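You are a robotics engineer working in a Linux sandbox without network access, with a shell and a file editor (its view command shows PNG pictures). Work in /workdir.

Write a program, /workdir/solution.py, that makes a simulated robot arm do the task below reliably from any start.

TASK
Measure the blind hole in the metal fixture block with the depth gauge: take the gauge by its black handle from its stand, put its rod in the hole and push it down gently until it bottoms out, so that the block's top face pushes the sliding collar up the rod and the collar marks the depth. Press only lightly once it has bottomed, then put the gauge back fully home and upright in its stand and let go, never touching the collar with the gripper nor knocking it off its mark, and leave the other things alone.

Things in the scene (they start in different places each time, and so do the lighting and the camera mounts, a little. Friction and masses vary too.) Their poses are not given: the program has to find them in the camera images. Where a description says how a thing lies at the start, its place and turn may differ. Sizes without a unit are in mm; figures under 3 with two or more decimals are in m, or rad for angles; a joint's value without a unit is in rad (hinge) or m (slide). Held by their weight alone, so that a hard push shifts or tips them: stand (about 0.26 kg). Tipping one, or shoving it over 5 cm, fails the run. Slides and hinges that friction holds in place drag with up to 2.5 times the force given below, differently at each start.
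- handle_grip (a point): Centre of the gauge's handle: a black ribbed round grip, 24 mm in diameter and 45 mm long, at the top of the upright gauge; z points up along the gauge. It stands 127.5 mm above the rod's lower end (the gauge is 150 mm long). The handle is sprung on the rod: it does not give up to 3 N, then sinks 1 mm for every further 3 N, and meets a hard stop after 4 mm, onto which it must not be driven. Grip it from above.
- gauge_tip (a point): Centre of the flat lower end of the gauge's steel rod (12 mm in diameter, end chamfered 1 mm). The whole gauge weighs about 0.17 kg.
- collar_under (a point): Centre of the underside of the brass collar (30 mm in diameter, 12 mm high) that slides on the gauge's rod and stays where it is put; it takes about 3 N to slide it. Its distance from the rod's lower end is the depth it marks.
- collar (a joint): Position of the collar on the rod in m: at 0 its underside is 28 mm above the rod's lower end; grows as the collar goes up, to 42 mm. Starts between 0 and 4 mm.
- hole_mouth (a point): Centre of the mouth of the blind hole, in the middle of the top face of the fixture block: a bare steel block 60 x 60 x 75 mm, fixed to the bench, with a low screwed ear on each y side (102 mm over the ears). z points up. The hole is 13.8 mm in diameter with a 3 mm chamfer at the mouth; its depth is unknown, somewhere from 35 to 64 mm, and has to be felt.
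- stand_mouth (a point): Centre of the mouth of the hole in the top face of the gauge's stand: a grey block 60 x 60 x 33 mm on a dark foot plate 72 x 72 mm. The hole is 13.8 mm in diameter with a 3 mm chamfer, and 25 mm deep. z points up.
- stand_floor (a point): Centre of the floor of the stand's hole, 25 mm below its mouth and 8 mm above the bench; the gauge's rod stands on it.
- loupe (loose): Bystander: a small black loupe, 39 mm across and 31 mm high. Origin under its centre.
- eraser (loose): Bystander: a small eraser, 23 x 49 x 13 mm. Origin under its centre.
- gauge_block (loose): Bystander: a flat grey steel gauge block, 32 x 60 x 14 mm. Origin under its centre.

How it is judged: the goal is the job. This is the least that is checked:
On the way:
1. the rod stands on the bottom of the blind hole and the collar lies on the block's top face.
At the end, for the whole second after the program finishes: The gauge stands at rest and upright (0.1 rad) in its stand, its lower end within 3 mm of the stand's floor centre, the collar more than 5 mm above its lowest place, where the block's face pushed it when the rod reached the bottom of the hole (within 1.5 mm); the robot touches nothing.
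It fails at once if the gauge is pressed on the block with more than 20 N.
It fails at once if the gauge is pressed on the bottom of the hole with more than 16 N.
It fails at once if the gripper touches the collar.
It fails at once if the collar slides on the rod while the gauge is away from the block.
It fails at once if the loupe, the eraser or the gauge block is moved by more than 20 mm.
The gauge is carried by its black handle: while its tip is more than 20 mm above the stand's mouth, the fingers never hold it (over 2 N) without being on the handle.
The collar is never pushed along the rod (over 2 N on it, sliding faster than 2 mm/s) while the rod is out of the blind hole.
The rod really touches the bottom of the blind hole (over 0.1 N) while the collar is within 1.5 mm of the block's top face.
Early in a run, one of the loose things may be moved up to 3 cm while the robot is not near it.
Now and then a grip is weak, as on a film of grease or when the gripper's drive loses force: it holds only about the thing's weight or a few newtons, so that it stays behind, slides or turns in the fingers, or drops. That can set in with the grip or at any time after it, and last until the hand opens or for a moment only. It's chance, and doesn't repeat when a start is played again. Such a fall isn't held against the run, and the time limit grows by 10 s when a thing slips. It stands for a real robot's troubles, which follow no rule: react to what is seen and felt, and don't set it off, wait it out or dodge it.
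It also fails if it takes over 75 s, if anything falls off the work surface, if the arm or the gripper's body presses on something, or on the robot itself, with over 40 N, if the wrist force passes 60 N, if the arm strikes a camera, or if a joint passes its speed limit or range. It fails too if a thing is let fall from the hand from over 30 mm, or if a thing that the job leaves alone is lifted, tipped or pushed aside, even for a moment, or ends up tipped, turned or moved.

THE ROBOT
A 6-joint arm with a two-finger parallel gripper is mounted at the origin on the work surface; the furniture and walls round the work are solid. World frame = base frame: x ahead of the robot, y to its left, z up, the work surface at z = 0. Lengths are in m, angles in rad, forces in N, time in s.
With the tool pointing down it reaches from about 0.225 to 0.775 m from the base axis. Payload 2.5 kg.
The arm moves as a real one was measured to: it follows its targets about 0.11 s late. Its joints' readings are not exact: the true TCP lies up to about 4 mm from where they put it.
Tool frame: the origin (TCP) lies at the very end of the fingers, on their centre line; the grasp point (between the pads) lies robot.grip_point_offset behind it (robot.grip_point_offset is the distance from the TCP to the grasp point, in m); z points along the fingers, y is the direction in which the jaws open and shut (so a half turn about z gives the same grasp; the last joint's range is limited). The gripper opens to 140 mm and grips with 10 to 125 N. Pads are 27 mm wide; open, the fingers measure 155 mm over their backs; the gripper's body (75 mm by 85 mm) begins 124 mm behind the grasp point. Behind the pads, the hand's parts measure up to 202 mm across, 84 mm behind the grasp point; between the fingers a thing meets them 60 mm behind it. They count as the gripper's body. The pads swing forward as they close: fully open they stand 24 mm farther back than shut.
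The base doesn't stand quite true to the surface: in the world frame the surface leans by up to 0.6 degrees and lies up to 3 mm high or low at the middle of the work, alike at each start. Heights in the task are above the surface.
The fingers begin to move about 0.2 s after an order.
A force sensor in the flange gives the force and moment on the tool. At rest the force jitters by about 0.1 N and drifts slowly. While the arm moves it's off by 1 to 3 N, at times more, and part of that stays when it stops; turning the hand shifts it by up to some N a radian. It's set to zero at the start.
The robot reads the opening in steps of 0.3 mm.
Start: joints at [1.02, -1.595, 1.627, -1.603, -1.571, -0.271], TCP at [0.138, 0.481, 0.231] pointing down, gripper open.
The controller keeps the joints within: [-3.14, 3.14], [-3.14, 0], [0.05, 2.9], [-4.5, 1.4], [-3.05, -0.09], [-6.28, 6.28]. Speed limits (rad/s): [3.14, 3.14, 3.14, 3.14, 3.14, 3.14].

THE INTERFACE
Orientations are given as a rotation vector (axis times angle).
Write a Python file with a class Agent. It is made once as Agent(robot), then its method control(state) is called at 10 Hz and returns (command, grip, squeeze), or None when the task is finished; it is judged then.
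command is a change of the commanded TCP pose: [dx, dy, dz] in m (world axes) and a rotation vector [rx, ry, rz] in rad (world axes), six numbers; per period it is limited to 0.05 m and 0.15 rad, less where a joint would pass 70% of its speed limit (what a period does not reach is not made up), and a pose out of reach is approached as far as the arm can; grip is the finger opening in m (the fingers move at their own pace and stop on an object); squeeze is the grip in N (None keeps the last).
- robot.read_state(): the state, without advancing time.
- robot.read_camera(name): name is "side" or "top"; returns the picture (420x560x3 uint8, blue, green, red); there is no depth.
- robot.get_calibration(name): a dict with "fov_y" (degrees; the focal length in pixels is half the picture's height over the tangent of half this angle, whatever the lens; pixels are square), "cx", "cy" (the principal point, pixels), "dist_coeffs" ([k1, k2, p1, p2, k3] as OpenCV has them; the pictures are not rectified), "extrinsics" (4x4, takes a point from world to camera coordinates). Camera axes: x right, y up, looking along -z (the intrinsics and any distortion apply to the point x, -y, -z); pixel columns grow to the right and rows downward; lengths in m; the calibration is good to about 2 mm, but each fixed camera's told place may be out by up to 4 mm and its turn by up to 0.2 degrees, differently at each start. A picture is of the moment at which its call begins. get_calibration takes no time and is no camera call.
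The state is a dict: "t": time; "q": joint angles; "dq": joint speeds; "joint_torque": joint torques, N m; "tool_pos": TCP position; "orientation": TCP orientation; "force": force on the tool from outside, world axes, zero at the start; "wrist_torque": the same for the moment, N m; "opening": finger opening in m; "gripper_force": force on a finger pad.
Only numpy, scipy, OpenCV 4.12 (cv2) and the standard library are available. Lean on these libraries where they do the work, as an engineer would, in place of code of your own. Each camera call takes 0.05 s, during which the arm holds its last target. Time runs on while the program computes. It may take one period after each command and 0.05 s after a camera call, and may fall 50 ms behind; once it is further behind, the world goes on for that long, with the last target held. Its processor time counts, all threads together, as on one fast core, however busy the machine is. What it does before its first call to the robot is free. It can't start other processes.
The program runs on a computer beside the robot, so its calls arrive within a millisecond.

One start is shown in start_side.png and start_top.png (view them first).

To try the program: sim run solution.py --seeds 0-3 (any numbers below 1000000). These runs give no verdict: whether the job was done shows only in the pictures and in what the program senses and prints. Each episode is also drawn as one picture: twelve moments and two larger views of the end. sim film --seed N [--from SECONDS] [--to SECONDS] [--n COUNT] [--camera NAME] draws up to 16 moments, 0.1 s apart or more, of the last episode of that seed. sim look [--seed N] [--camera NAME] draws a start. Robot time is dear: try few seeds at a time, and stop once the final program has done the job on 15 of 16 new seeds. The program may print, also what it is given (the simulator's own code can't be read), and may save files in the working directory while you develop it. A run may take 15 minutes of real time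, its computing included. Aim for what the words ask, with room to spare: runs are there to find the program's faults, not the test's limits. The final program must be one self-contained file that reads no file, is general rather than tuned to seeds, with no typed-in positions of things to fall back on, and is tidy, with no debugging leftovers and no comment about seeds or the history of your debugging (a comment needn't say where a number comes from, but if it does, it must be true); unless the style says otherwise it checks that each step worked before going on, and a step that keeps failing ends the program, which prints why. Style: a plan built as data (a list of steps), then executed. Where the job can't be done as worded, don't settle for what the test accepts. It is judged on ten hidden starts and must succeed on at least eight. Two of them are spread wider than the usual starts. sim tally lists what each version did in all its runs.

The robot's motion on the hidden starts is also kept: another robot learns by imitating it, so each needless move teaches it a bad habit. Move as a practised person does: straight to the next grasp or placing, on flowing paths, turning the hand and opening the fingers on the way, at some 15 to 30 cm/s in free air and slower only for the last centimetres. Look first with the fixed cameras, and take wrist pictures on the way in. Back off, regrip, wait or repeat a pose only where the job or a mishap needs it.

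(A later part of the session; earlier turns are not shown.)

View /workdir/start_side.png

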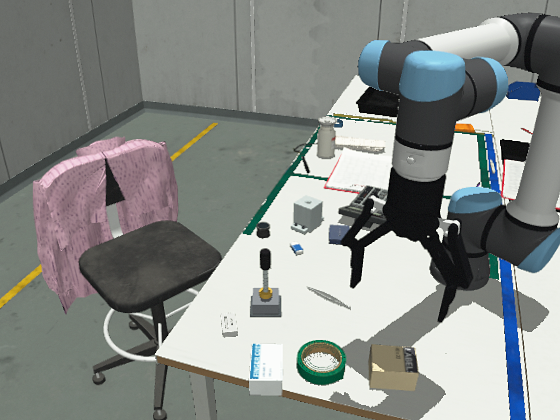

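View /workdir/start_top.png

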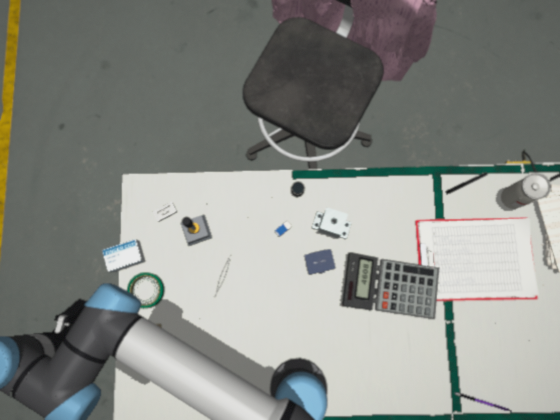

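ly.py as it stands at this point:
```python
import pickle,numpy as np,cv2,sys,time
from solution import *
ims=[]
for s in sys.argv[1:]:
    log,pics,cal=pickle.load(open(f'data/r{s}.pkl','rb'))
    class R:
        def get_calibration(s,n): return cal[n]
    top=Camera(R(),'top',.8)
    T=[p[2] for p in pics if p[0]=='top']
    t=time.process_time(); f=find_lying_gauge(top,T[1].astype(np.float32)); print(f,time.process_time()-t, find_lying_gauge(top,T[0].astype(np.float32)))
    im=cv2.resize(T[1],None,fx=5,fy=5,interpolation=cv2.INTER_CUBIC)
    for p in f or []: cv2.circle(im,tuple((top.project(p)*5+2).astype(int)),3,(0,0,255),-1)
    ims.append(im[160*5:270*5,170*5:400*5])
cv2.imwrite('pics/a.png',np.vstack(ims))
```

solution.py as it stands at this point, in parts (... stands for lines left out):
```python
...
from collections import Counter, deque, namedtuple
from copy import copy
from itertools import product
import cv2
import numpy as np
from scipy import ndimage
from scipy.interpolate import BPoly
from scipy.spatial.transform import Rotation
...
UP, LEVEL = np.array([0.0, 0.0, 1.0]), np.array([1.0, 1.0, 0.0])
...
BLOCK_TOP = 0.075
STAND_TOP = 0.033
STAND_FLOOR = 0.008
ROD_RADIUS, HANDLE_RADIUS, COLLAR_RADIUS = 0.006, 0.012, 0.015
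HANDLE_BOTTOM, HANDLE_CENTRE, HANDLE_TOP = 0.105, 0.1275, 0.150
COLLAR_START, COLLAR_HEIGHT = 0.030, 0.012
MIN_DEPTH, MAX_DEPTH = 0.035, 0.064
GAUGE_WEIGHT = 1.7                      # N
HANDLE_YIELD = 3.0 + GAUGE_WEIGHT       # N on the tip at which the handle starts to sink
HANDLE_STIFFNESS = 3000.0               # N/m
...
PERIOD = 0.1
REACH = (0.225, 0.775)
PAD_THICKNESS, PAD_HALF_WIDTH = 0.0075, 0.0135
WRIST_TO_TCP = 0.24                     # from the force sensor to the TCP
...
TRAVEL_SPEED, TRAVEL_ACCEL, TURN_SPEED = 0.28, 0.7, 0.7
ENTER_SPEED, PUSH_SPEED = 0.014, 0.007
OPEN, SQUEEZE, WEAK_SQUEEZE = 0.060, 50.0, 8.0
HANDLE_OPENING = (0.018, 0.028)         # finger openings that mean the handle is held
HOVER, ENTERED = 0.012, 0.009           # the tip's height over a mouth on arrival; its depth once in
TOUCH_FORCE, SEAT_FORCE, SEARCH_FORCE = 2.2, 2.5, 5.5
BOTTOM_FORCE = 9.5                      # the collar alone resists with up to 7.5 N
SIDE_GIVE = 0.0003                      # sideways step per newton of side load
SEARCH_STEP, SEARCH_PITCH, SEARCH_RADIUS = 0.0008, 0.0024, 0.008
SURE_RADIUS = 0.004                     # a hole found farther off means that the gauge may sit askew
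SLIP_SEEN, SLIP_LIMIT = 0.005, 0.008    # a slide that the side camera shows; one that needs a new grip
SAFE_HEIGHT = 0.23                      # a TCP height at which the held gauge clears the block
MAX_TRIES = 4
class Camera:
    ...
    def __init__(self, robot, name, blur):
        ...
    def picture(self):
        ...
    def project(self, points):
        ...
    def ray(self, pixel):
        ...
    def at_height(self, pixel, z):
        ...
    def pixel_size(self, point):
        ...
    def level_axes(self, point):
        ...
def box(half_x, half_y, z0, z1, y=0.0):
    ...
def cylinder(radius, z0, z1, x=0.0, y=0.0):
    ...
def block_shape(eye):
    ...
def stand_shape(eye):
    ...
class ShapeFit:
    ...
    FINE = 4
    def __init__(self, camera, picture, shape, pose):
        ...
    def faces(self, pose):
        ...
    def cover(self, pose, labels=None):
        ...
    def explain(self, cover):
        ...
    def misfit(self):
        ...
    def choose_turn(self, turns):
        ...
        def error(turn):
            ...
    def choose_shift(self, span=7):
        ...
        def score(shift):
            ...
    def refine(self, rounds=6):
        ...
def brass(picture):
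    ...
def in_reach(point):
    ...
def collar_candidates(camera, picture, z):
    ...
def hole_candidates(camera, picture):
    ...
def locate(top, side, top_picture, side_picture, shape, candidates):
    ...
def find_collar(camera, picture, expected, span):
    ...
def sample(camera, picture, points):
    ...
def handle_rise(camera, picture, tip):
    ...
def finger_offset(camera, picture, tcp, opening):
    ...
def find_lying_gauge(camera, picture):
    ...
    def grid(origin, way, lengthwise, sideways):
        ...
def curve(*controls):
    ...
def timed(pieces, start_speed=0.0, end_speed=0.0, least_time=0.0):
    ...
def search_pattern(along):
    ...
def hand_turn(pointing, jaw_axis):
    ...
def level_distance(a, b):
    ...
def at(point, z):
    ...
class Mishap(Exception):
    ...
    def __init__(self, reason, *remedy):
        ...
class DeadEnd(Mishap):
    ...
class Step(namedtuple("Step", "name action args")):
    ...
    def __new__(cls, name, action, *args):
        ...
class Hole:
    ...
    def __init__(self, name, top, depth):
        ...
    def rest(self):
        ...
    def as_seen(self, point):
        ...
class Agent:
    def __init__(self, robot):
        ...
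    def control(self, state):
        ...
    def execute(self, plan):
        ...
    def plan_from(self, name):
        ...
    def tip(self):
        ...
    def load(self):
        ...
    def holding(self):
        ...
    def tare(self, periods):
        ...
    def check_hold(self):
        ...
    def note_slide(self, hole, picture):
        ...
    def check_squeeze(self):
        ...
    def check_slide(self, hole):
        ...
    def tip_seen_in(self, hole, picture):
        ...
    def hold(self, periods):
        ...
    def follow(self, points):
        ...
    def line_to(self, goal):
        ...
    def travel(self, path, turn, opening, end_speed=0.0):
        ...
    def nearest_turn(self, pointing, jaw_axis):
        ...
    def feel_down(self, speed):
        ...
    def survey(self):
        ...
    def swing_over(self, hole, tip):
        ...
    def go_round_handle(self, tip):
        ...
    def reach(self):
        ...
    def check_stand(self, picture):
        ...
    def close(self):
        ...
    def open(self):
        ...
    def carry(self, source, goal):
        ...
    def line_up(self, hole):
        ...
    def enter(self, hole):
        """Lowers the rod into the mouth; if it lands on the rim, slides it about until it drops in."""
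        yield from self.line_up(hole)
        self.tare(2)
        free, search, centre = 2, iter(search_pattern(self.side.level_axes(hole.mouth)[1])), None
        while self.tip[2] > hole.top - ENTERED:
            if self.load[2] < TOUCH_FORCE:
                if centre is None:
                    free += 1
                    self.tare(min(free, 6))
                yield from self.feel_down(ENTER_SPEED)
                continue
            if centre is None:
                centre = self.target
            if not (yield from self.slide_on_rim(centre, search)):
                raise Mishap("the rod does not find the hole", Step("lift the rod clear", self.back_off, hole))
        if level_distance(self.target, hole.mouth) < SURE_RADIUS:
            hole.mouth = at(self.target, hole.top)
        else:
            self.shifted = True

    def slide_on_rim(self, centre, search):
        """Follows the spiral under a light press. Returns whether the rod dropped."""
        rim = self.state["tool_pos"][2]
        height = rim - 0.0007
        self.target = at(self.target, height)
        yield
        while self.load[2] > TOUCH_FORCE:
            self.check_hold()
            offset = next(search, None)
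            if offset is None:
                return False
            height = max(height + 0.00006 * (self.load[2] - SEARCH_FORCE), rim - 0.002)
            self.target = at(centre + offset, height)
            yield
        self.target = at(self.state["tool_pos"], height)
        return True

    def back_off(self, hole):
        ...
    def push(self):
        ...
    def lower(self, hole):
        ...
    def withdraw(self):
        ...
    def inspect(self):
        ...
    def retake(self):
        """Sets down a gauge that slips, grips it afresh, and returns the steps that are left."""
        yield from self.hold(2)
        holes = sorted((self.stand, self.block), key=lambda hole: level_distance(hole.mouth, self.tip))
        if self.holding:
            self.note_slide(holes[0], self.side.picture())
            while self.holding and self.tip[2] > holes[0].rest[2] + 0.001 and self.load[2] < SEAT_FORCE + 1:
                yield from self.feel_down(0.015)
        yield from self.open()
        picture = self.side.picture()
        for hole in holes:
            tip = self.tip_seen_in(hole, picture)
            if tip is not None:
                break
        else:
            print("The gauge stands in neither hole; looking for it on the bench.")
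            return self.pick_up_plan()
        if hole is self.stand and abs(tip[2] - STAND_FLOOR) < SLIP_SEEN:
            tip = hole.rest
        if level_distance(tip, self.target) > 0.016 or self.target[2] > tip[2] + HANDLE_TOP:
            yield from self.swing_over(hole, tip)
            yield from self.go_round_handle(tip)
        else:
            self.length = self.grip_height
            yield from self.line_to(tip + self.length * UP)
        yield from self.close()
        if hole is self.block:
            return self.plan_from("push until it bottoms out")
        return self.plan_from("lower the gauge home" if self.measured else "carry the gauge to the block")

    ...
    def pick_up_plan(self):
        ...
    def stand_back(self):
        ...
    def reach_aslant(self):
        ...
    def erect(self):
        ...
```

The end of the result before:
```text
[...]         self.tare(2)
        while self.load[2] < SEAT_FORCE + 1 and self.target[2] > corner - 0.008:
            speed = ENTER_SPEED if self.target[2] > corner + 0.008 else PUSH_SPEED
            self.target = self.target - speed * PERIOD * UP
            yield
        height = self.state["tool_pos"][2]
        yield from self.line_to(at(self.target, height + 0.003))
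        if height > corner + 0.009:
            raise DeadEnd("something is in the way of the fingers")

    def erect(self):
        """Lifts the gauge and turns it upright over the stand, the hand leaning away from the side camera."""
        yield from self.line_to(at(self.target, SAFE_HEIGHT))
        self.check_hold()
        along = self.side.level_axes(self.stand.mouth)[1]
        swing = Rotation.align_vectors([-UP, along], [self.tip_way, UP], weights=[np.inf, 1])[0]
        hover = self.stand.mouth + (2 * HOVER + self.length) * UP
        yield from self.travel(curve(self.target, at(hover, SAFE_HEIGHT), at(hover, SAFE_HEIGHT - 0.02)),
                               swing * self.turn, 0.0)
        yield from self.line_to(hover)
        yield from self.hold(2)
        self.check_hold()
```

```bash
cd /workdir; python - <<'E'
s=open('ctl.py').read()
def rep(a,b):
    global s
    assert s.count(a)==1,a
    s=s.replace(a,b)
rep("Follows the spiral under","Follows the search pattern under")
rep('''                yield from self.feel_down(0.015)
''','''                yield from self.feel_down(ENTER_SPEED)
        else:
            self.measured = False       # a fall may have moved the collar
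''')
rep('''            tip = hole.rest
''','''            tip = hole.rest
            if self.measured:
                return self.plan_from("withdraw")
''')
open('ctl.py','w').write(s)
E
cat vis.py ctl.py > solution.py
OMP_NUM_THREADS=1 python - <<'E'
from solution import *
import pickle
for s in (5,11,16,17,18,19,20,21,22,24,27,28):
    log,pics,cal=pickle.load(open(f'data/r{s}.pkl','rb'))
    class R:
        def get_calibration(s,n): return cal[n]
    side=Camera(R(),'side',.4)
    p=at(log[-1][3],.044); a=find_collar(side,pics[1][2].astype(np.float32),p,.03); b=find_collar(side,pics[-1][2].astype(np.float32),p+.02*UP,.03)
    seen=(b-a)[1]/((side.project(p+.02*UP)-side.project(p))[1]/20)
    pu=[l for l in log if l[4].startswith('push')]; f=np.array([l[2][2] for l in pu]); z=np.array([l[3][2] for l in pu])*1e3
    i=np.argmax(f>2.3); print(s,'collar seen raised %.1f  felt travel %.1f  peak %.1f'%(seen,(z[i-1]+z[i])/2-z[-1]-(f[-1]-4.7)/3,max(l[2][2] for l in log if l[0]['t']>pu[0][0]['t'] and l[0]['t']<pu[-1][0]['t']+.3)))
E
sim run solution.py --seeds 100-107 | grep -v printed | sed 's/peaks (.*)://'
```

```text
5 collar seen raised 28.2  felt travel 28.2  peak 10.7
11 collar seen raised 18.8  felt travel 18.8  peak 10.9
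16 collar seen raised 13.4  felt travel 13.4  peak 11.4
17 collar seen raised 16.2  felt travel 16.4  peak 10.7
18 collar seen raised 10.5  felt travel 12.3  peak 11.0
19 collar seen raised 21.6  felt travel 21.9  peak 11.3
20 collar seen raised 25.3  felt travel 25.2  peak 11.1
21 collar seen raised 15.6  felt travel 16.7  peak 11.2
22 collar seen raised 32.3  felt travel 34.0  peak 10.5
24 collar seen raised 25.0  felt travel 24.6  peak 10.6
27 collar seen raised 27.8  felt travel 27.6  peak 14.0
28 collar seen raised 11.1  felt travel 13.3  peak 11.3
seed 100: ran (19.94 s, 0.34 s of it while the program computed)
   {'wrist_N': 9.48, 'joint_speed': 0.38}
    Done: the hole is about 54 mm deep.
seed 101: ran (19.23 s, 0.33 s of it while the program computed)
   {'wrist_N': 8.84, 'joint_speed': 0.37}
    Done: the hole is about 46 mm deep.
seed 102: ran (19.77 s, 0.47 s of it while the program computed)
   {'wrist_N': 10.01, 'joint_speed': 0.38}
    Done: the hole is about 52 mm deep.
seed 103: ran (19.77 s, 0.23 s of it while the program computed)
   {'wrist_N': 10.13, 'joint_speed': 0.38}
    Done: the hole is about 45 mm deep.
seed 104: ran (18.56 s, 0.16 s of it while the program computed)
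   {'wrist_N': 8.07, 'joint_speed': 0.36}
    Done: the hole is about 47 mm deep.
seed 105: ran (20.22 s, 0.17 s of it while the program computed)
   {'wrist_N': 9.01, 'joint_speed': 0.36}
    Done: the hole is about 41 mm deep.
seed 106: ran (23.02 s, 0.17 s of it while the program computed)
   {'wrist_N': 11.32, 'joint_speed': 0.38}
    Done: the hole is about 64 mm deep.
seed 107: ran (21.06 s, 0.21 s of it while the program computed)
   {'wrist_N': 8.82, 'joint_speed': 0.35}
    Done: the hole is about 56 mm deep.
seed 100 drawn, picture: /workdir/pics/film_69_100.png
seed 101 drawn, picture: /workdir/pics/film_69_101.png
seed 102 drawn, picture: /workdir/pics/film_69_102.png
seed 103 drawn, picture: /workdir/pics/film_69_103.png
seed 104 drawn, picture: /workdir/pics/film_69_104.png
seed 105 drawn, picture: /workdir/pics/film_69_105.png
seed 106 drawn, picture: /workdir/pics/film_69_106.png
seed 107 drawn, picture: /workdir/pics/film_69_107.png
8 run
```

```bash
cd /workdir; sim run solution.py --seeds 108-115 | grep -v -e printed -e drawn | sed 's/peaks (.*)://'; python - <<'E'
import cv2,glob,numpy as np
T=[]
for s in range(100,116):
    im=cv2.imread(sorted(glob.glob(f'pics/film_*_{s}.png'))[-1])[675:,600:]
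    t=cv2.resize(im[120:350,200:370],None,fx=1.4,fy=1.4,interpolation=cv2.INTER_CUBIC); cv2.putText(t,str(s),(5,20),0,.7,(0,255,255),2); T.append(t)
cv2.imwrite('pics/a.png',cv2.resize(np.vstack([np.hstack(T[:8]),np.hstack(T[8:])]),None,fx=1.05,fy=1.05))
E
```

View /workdir/pics/a.png

```text
seed 108: ran (19.08 s, 0.13 s of it while the program computed)
   {'wrist_N': 9.29, 'joint_speed': 0.36}
    Done: the hole is about 46 mm deep.
seed 109: ran (21.66 s, 0.31 s of it while the program computed)
   {'wrist_N': 9.21, 'joint_speed': 0.36}
    Done: the hole is about 51 mm deep.
seed 110: ran (21.26 s, 0.26 s of it while the program computed)
   {'wrist_N': 9.12, 'joint_speed': 0.36}
    Done: the hole is about 59 mm deep.
seed 111: ran (18.37 s, 0.42 s of it while the program computed)
   {'wrist_N': 8.78, 'joint_speed': 0.36}
    Done: the hole is about 41 mm deep.
seed 112: ran (18.06 s, 0.21 s of it while the program computed)
   {'wrist_N': 9.2, 'joint_speed': 0.36}
    Done: the hole is about 38 mm deep.
seed 113: ran (18.01 s, 0.16 s of it while the program computed)
   {'wrist_N': 8.42, 'joint_speed': 0.36}
    Done: the hole is about 45 mm deep.
seed 114: ran (22.5 s, 0.25 s of it while the program computed)
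   {'wrist_N': 8.08, 'joint_speed': 0.35}
    Done: the hole is about 65 mm deep.
seed 115: ran (23.19 s, 0.24 s of it while the program computed)
   {'wrist_N': 9.85, 'joint_speed': 0.36}
    Done: the hole is about 61 mm deep.
8 run
```

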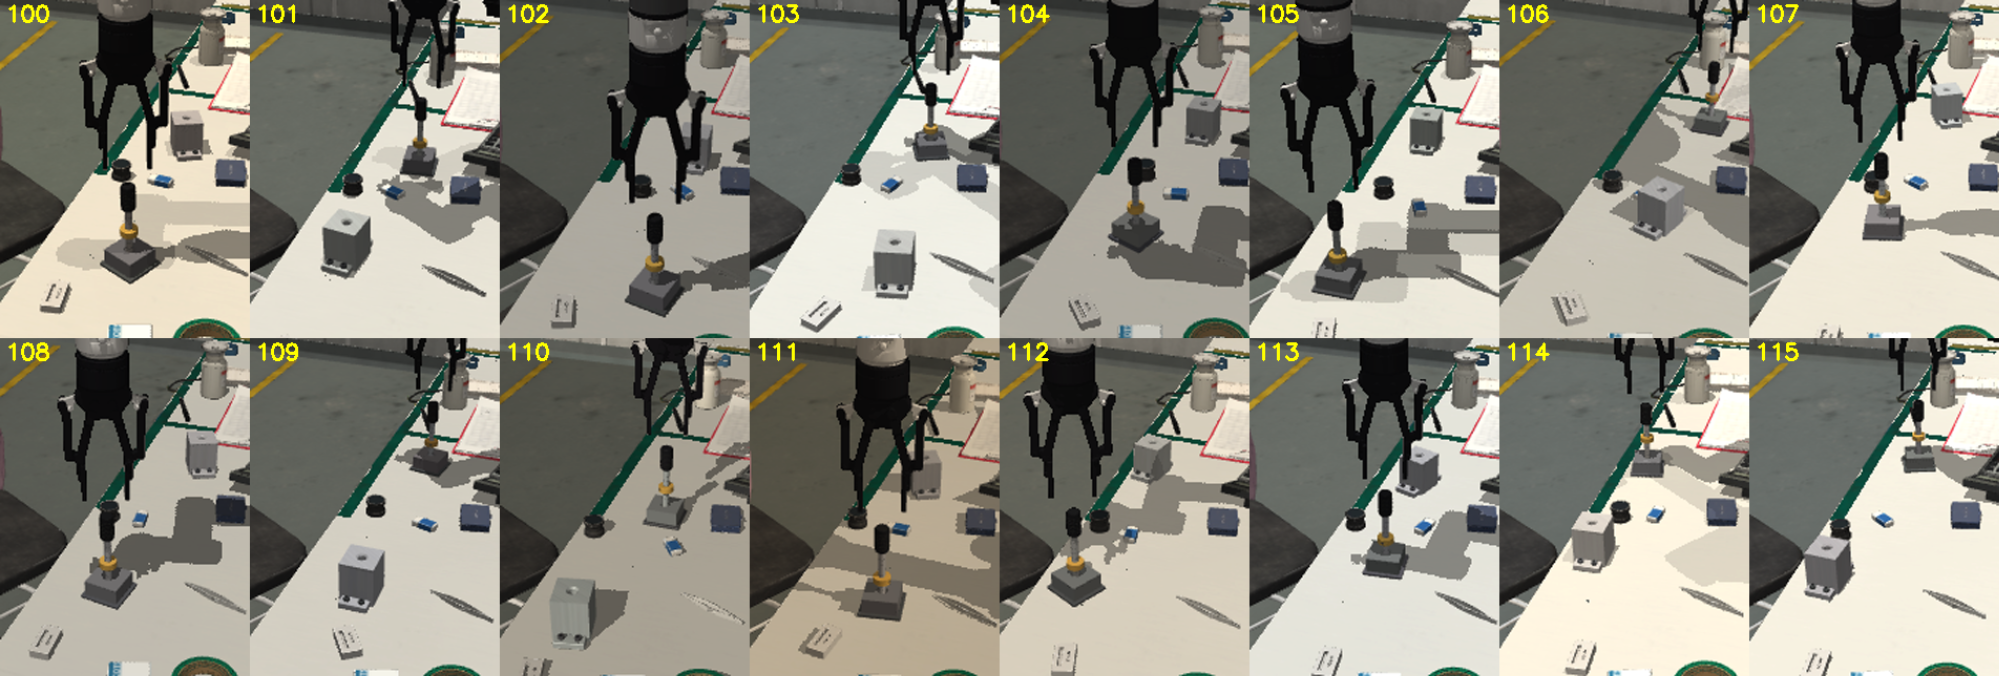

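```bash
cd /workdir; OMP_NUM_THREADS=1 python - <<'E'
from solution import *
import pickle
log,pics,cal=pickle.load(open('data/r25.pkl','rb'))
T=[p[2] for p in pics if p[0]=='top']; S=[p[2] for p in pics if p[0]=='side']
class R:
    grip_point_offset=.0188; top=T[0]; side=S[0]
    def get_calibration(s,n): return cal[n]
    def read_state(s): return dict(log[0][0])
    def read_camera(s,n): return getattr(s,n)
def drive(a,steps,floor=-1,op=None):
    a.run=a.execute(steps); st=dict(a.state)
    for n in range(600):
        st=dict(st,tool_pos=a.target.copy(),force=np.array([0,0,max(0,floor-a.target[2])*8000]),opening=op or max(a.grip,.0217),gripper_force=49.)
        c=a.control(st)
        if c is None: break
        assert np.linalg.norm(c[0][:3])<.05 and np.linalg.norm(c[0][3:])<.15
    print('  ->',n,a.target.round(3))
r=R(); a=Agent(r); drive(a,a.plan[:1]); r.top=T[1]
drive(a,a.pick_up_plan()[:4],floor=.008)
drive(a,a.pick_up_plan()[:2],floor=.035)
r.side=S[-1]; a.target=a.stand.rest+.125*UP; a.length=.125; a.grip=0; a.measured=True; drive(a,[a.retake_step])
E
grep -n -i -E 'dbg|seed|open\(.+["'"'"']|pickle|import' solution.py; cat vis.py ctl.py | cmp - solution.py; wc -l solution.py; sim tally solution.py | tail -5; sed -n 1,58p solution.py
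```

```text
Done: the hole is about 30 mm deep.
  -> 1 [0.138 0.481 0.231]
Done: the hole is about 30 mm deep.
  -> 149 [0.482 0.204 0.175]
0.0 s, reach for the lying gauge: something is in the way of the fingers
Giving up: could not reach for the lying gauge.
  -> 97 [ 0.428 -0.045  0.037]
8:from collections import Counter, deque, namedtuple
9:from copy import copy
10:from itertools import product
12:import cv2
13:import numpy as np
14:from scipy import ndimage
15:from scipy.interpolate import BPoly
16:from scipy.spatial.transform import Rotation
915 solution.py
version 13, dev.py: 1 runs, on seeds 25; peak wrist force 6 N, highest fall 71 mm, largest shift of a thing to be left alone 39 mm
version 14, dev.py: 2 runs, on seeds 25-26; peak wrist force 60 N, highest fall 62 mm, largest shift of a thing to be left alone 34 mm
version 15, dev.py: 1 runs, on seeds 27; peak wrist force 12 N, highest fall 0 mm, largest shift of a thing to be left alone 0 mm
version 16, dev.py: 1 runs, on seeds 28; peak wrist force 8 N, highest fall 0 mm, largest shift of a thing to be left alone 0 mm
version 17, solution.py as it stands: 16 runs, on seeds 100-115; peak wrist force 11 N, highest fall 0 mm, largest shift of a thing to be left alone 0 mm
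"""Measures a blind hole with a depth gauge and puts the gauge back in its stand.

The fixed cameras place the stand and the block by fitting their shapes. The side
camera then watches the fingers and the gauge in them. The hole's mouth, its bottom
and the stand's floor are felt with the wrist's force sensor. The job is a list of
steps (Agent.plan); each checks its result and raises a Mishap if that is wrong.
"""
from collections import Counter, deque, namedtuple
from copy import copy
from itertools import product

import cv2
import numpy as np
from scipy import ndimage
from scipy.interpolate import BPoly
from scipy.spatial.transform import Rotation

cv2.setNumThreads(1)
UP, LEVEL = np.array([0.0, 0.0, 1.0]), np.array([1.0, 1.0, 0.0])

# ---------------------------------------------------------------- the things (m)
BLOCK_TOP = 0.075
STAND_TOP = 0.033
STAND_FLOOR = 0.008
ROD_RADIUS, HANDLE_RADIUS, COLLAR_RADIUS = 0.006, 0.012, 0.015
HANDLE_BOTTOM, HANDLE_CENTRE, HANDLE_TOP = 0.105, 0.1275, 0.150
COLLAR_START, COLLAR_HEIGHT = 0.030, 0.012
MIN_DEPTH, MAX_DEPTH = 0.035, 0.064
GAUGE_WEIGHT = 1.7                      # N
HANDLE_YIELD = 3.0 + GAUGE_WEIGHT       # N on the tip at which the handle starts to sink
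HANDLE_STIFFNESS = 3000.0               # N/m

# ---------------------------------------------------------------- the robot
PERIOD = 0.1
REACH = (0.225, 0.775)
PAD_THICKNESS, PAD_HALF_WIDTH = 0.0075, 0.0135
WRIST_TO_TCP = 0.24                     # from the force sensor to the TCP

# ---------------------------------------------------------------- how the job is done (m, s, N)
TRAVEL_SPEED, TRAVEL_ACCEL, TURN_SPEED = 0.28, 0.7, 0.7
ENTER_SPEED, PUSH_SPEED = 0.014, 0.007
OPEN, SQUEEZE, WEAK_SQUEEZE = 0.060, 50.0, 8.0
HANDLE_OPENING = (0.018, 0.028)         # finger openings that mean the handle is held
HOVER, ENTERED = 0.012, 0.009           # the tip's height over a mouth on arrival; its depth once in
TOUCH_FORCE, SEAT_FORCE, SEARCH_FORCE = 2.2, 2.5, 5.5
BOTTOM_FORCE = 9.5                      # the collar alone resists with up to 7.5 N
SIDE_GIVE = 0.0003                      # sideways step per newton of side load
SEARCH_STEP, SEARCH_PITCH, SEARCH_RADIUS = 0.0008, 0.0024, 0.008
SURE_RADIUS = 0.004                     # a hole found farther off means that the gauge may sit askew
SLIP_SEEN, SLIP_LIMIT = 0.005, 0.008    # a slide that the side camera shows; one that needs a new grip
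SAFE_HEIGHT = 0.23                      # a TCP height at which the held gauge clears the block
MAX_TRIES = 4


# ---------------------------------------------------------------- vision
class Camera:
    """A fixed camera: projection, back-projection and pictures."""

Traceback (most recent call last):
  File "<stdin>", line 21, in <module>
  File "<stdin>", line 16, in drive
AssertionError
```

```bash
cd /workdir; OMP_NUM_THREADS=1 python - <<'E'
from solution import *
import pickle
log,pics,cal=pickle.load(open('data/r25.pkl','rb'))
T=[p[2] for p in pics if p[0]=='top']; S=[p[2] for p in pics if p[0]=='side']
class R:
    grip_point_offset=.0188; top=T[0]; side=S[0]
    def get_calibration(s,n): return cal[n]
    def read_state(s): return dict(log[0][0])
    def read_camera(s,n): return getattr(s,n)
def drive(a,steps):
    a.run=a.execute(steps); st=dict(a.state)
    for n in range(600):
        st=dict(st,tool_pos=a.target.copy(),opening=max(a.grip,.0217),gripper_force=49.)
        c=a.control(st)
        if c is None: break
        assert np.linalg.norm(c[0][:3])<.05
    print('  ->',n,a.target.round(3))
r=R(); a=Agent(r); drive(a,a.plan[:1])
r.side=S[-1]; a.target=a.stand.rest+.125*UP; a.sent=a.target,a.turn; a.length=a.gripped_length=.125; a.grip=0; a.measured=True; drive(a,[a.retake_step])
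E
grep -E '^ *(def|class) ' solution.py | sed 's/(.*//' | sort | uniq -d; sim tally | cut -c1-170
```

```text
Done: the hole is about 30 mm deep.
  -> 1 [0.138 0.481 0.231]
Done: the hole is about 30 mm deep.
  -> 10 [0.482 0.204 0.183]
    def __init__
versions 1-5: 44 runs
version 6, dev.py: 6 runs, on seeds 5,11,16-19; peak wrist force 10 N, highest fall 0 mm, largest shift of a thing to be left alone 0 mm
version 7, dev.py: 1 runs, on seeds 20; peak wrist force 9 N, highest fall 0 mm, largest shift of a thing to be left alone 0 mm
version 8, dev.py: 1 runs, on seeds 21; peak wrist force 9 N, highest fall 0 mm, largest shift of a thing to be left alone 0 mm
version 9, dev.py: 1 runs, on seeds 22; peak wrist force 9 N, highest fall 0 mm, largest shift of a thing to be left alone 0 mm
version 10, dev.py: 1 runs, on seeds 23; peak wrist force 10 N, highest fall 17 mm, largest shift of a thing to be left alone 0 mm
version 11, dev.py: 1 runs, on seeds 24; peak wrist force 9 N, highest fall 0 mm, largest shift of a thing to be left alone 0 mm
version 12, dev.py: 1 runs, on seeds 25; peak wrist force 3 N, highest fall 59 mm, largest shift of a thing to be left alone 0 mm
version 13, dev.py: 1 runs, on seeds 25; peak wrist force 6 N, highest fall 71 mm, largest shift of a thing to be left alone 39 mm
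version 14, dev.py: 2 runs, on seeds 25-26; peak wrist force 60 N, highest fall 62 mm, largest shift of a thing to be left alone 34 mm
version 15, dev.py: 1 runs, on seeds 27; peak wrist force 12 N, highest fall 0 mm, largest shift of a thing to be left alone 0 mm
version 16, dev.py: 1 runs, on seeds 28; peak wrist force 8 N, highest fall 0 mm, largest shift of a thing to be left alone 0 mm
version 17, solution.py as it stands: 16 runs, on seeds 100-115; peak wrist force 11 N, highest fall 0 mm, largest shift of a thing to be left alone 0 mm
```

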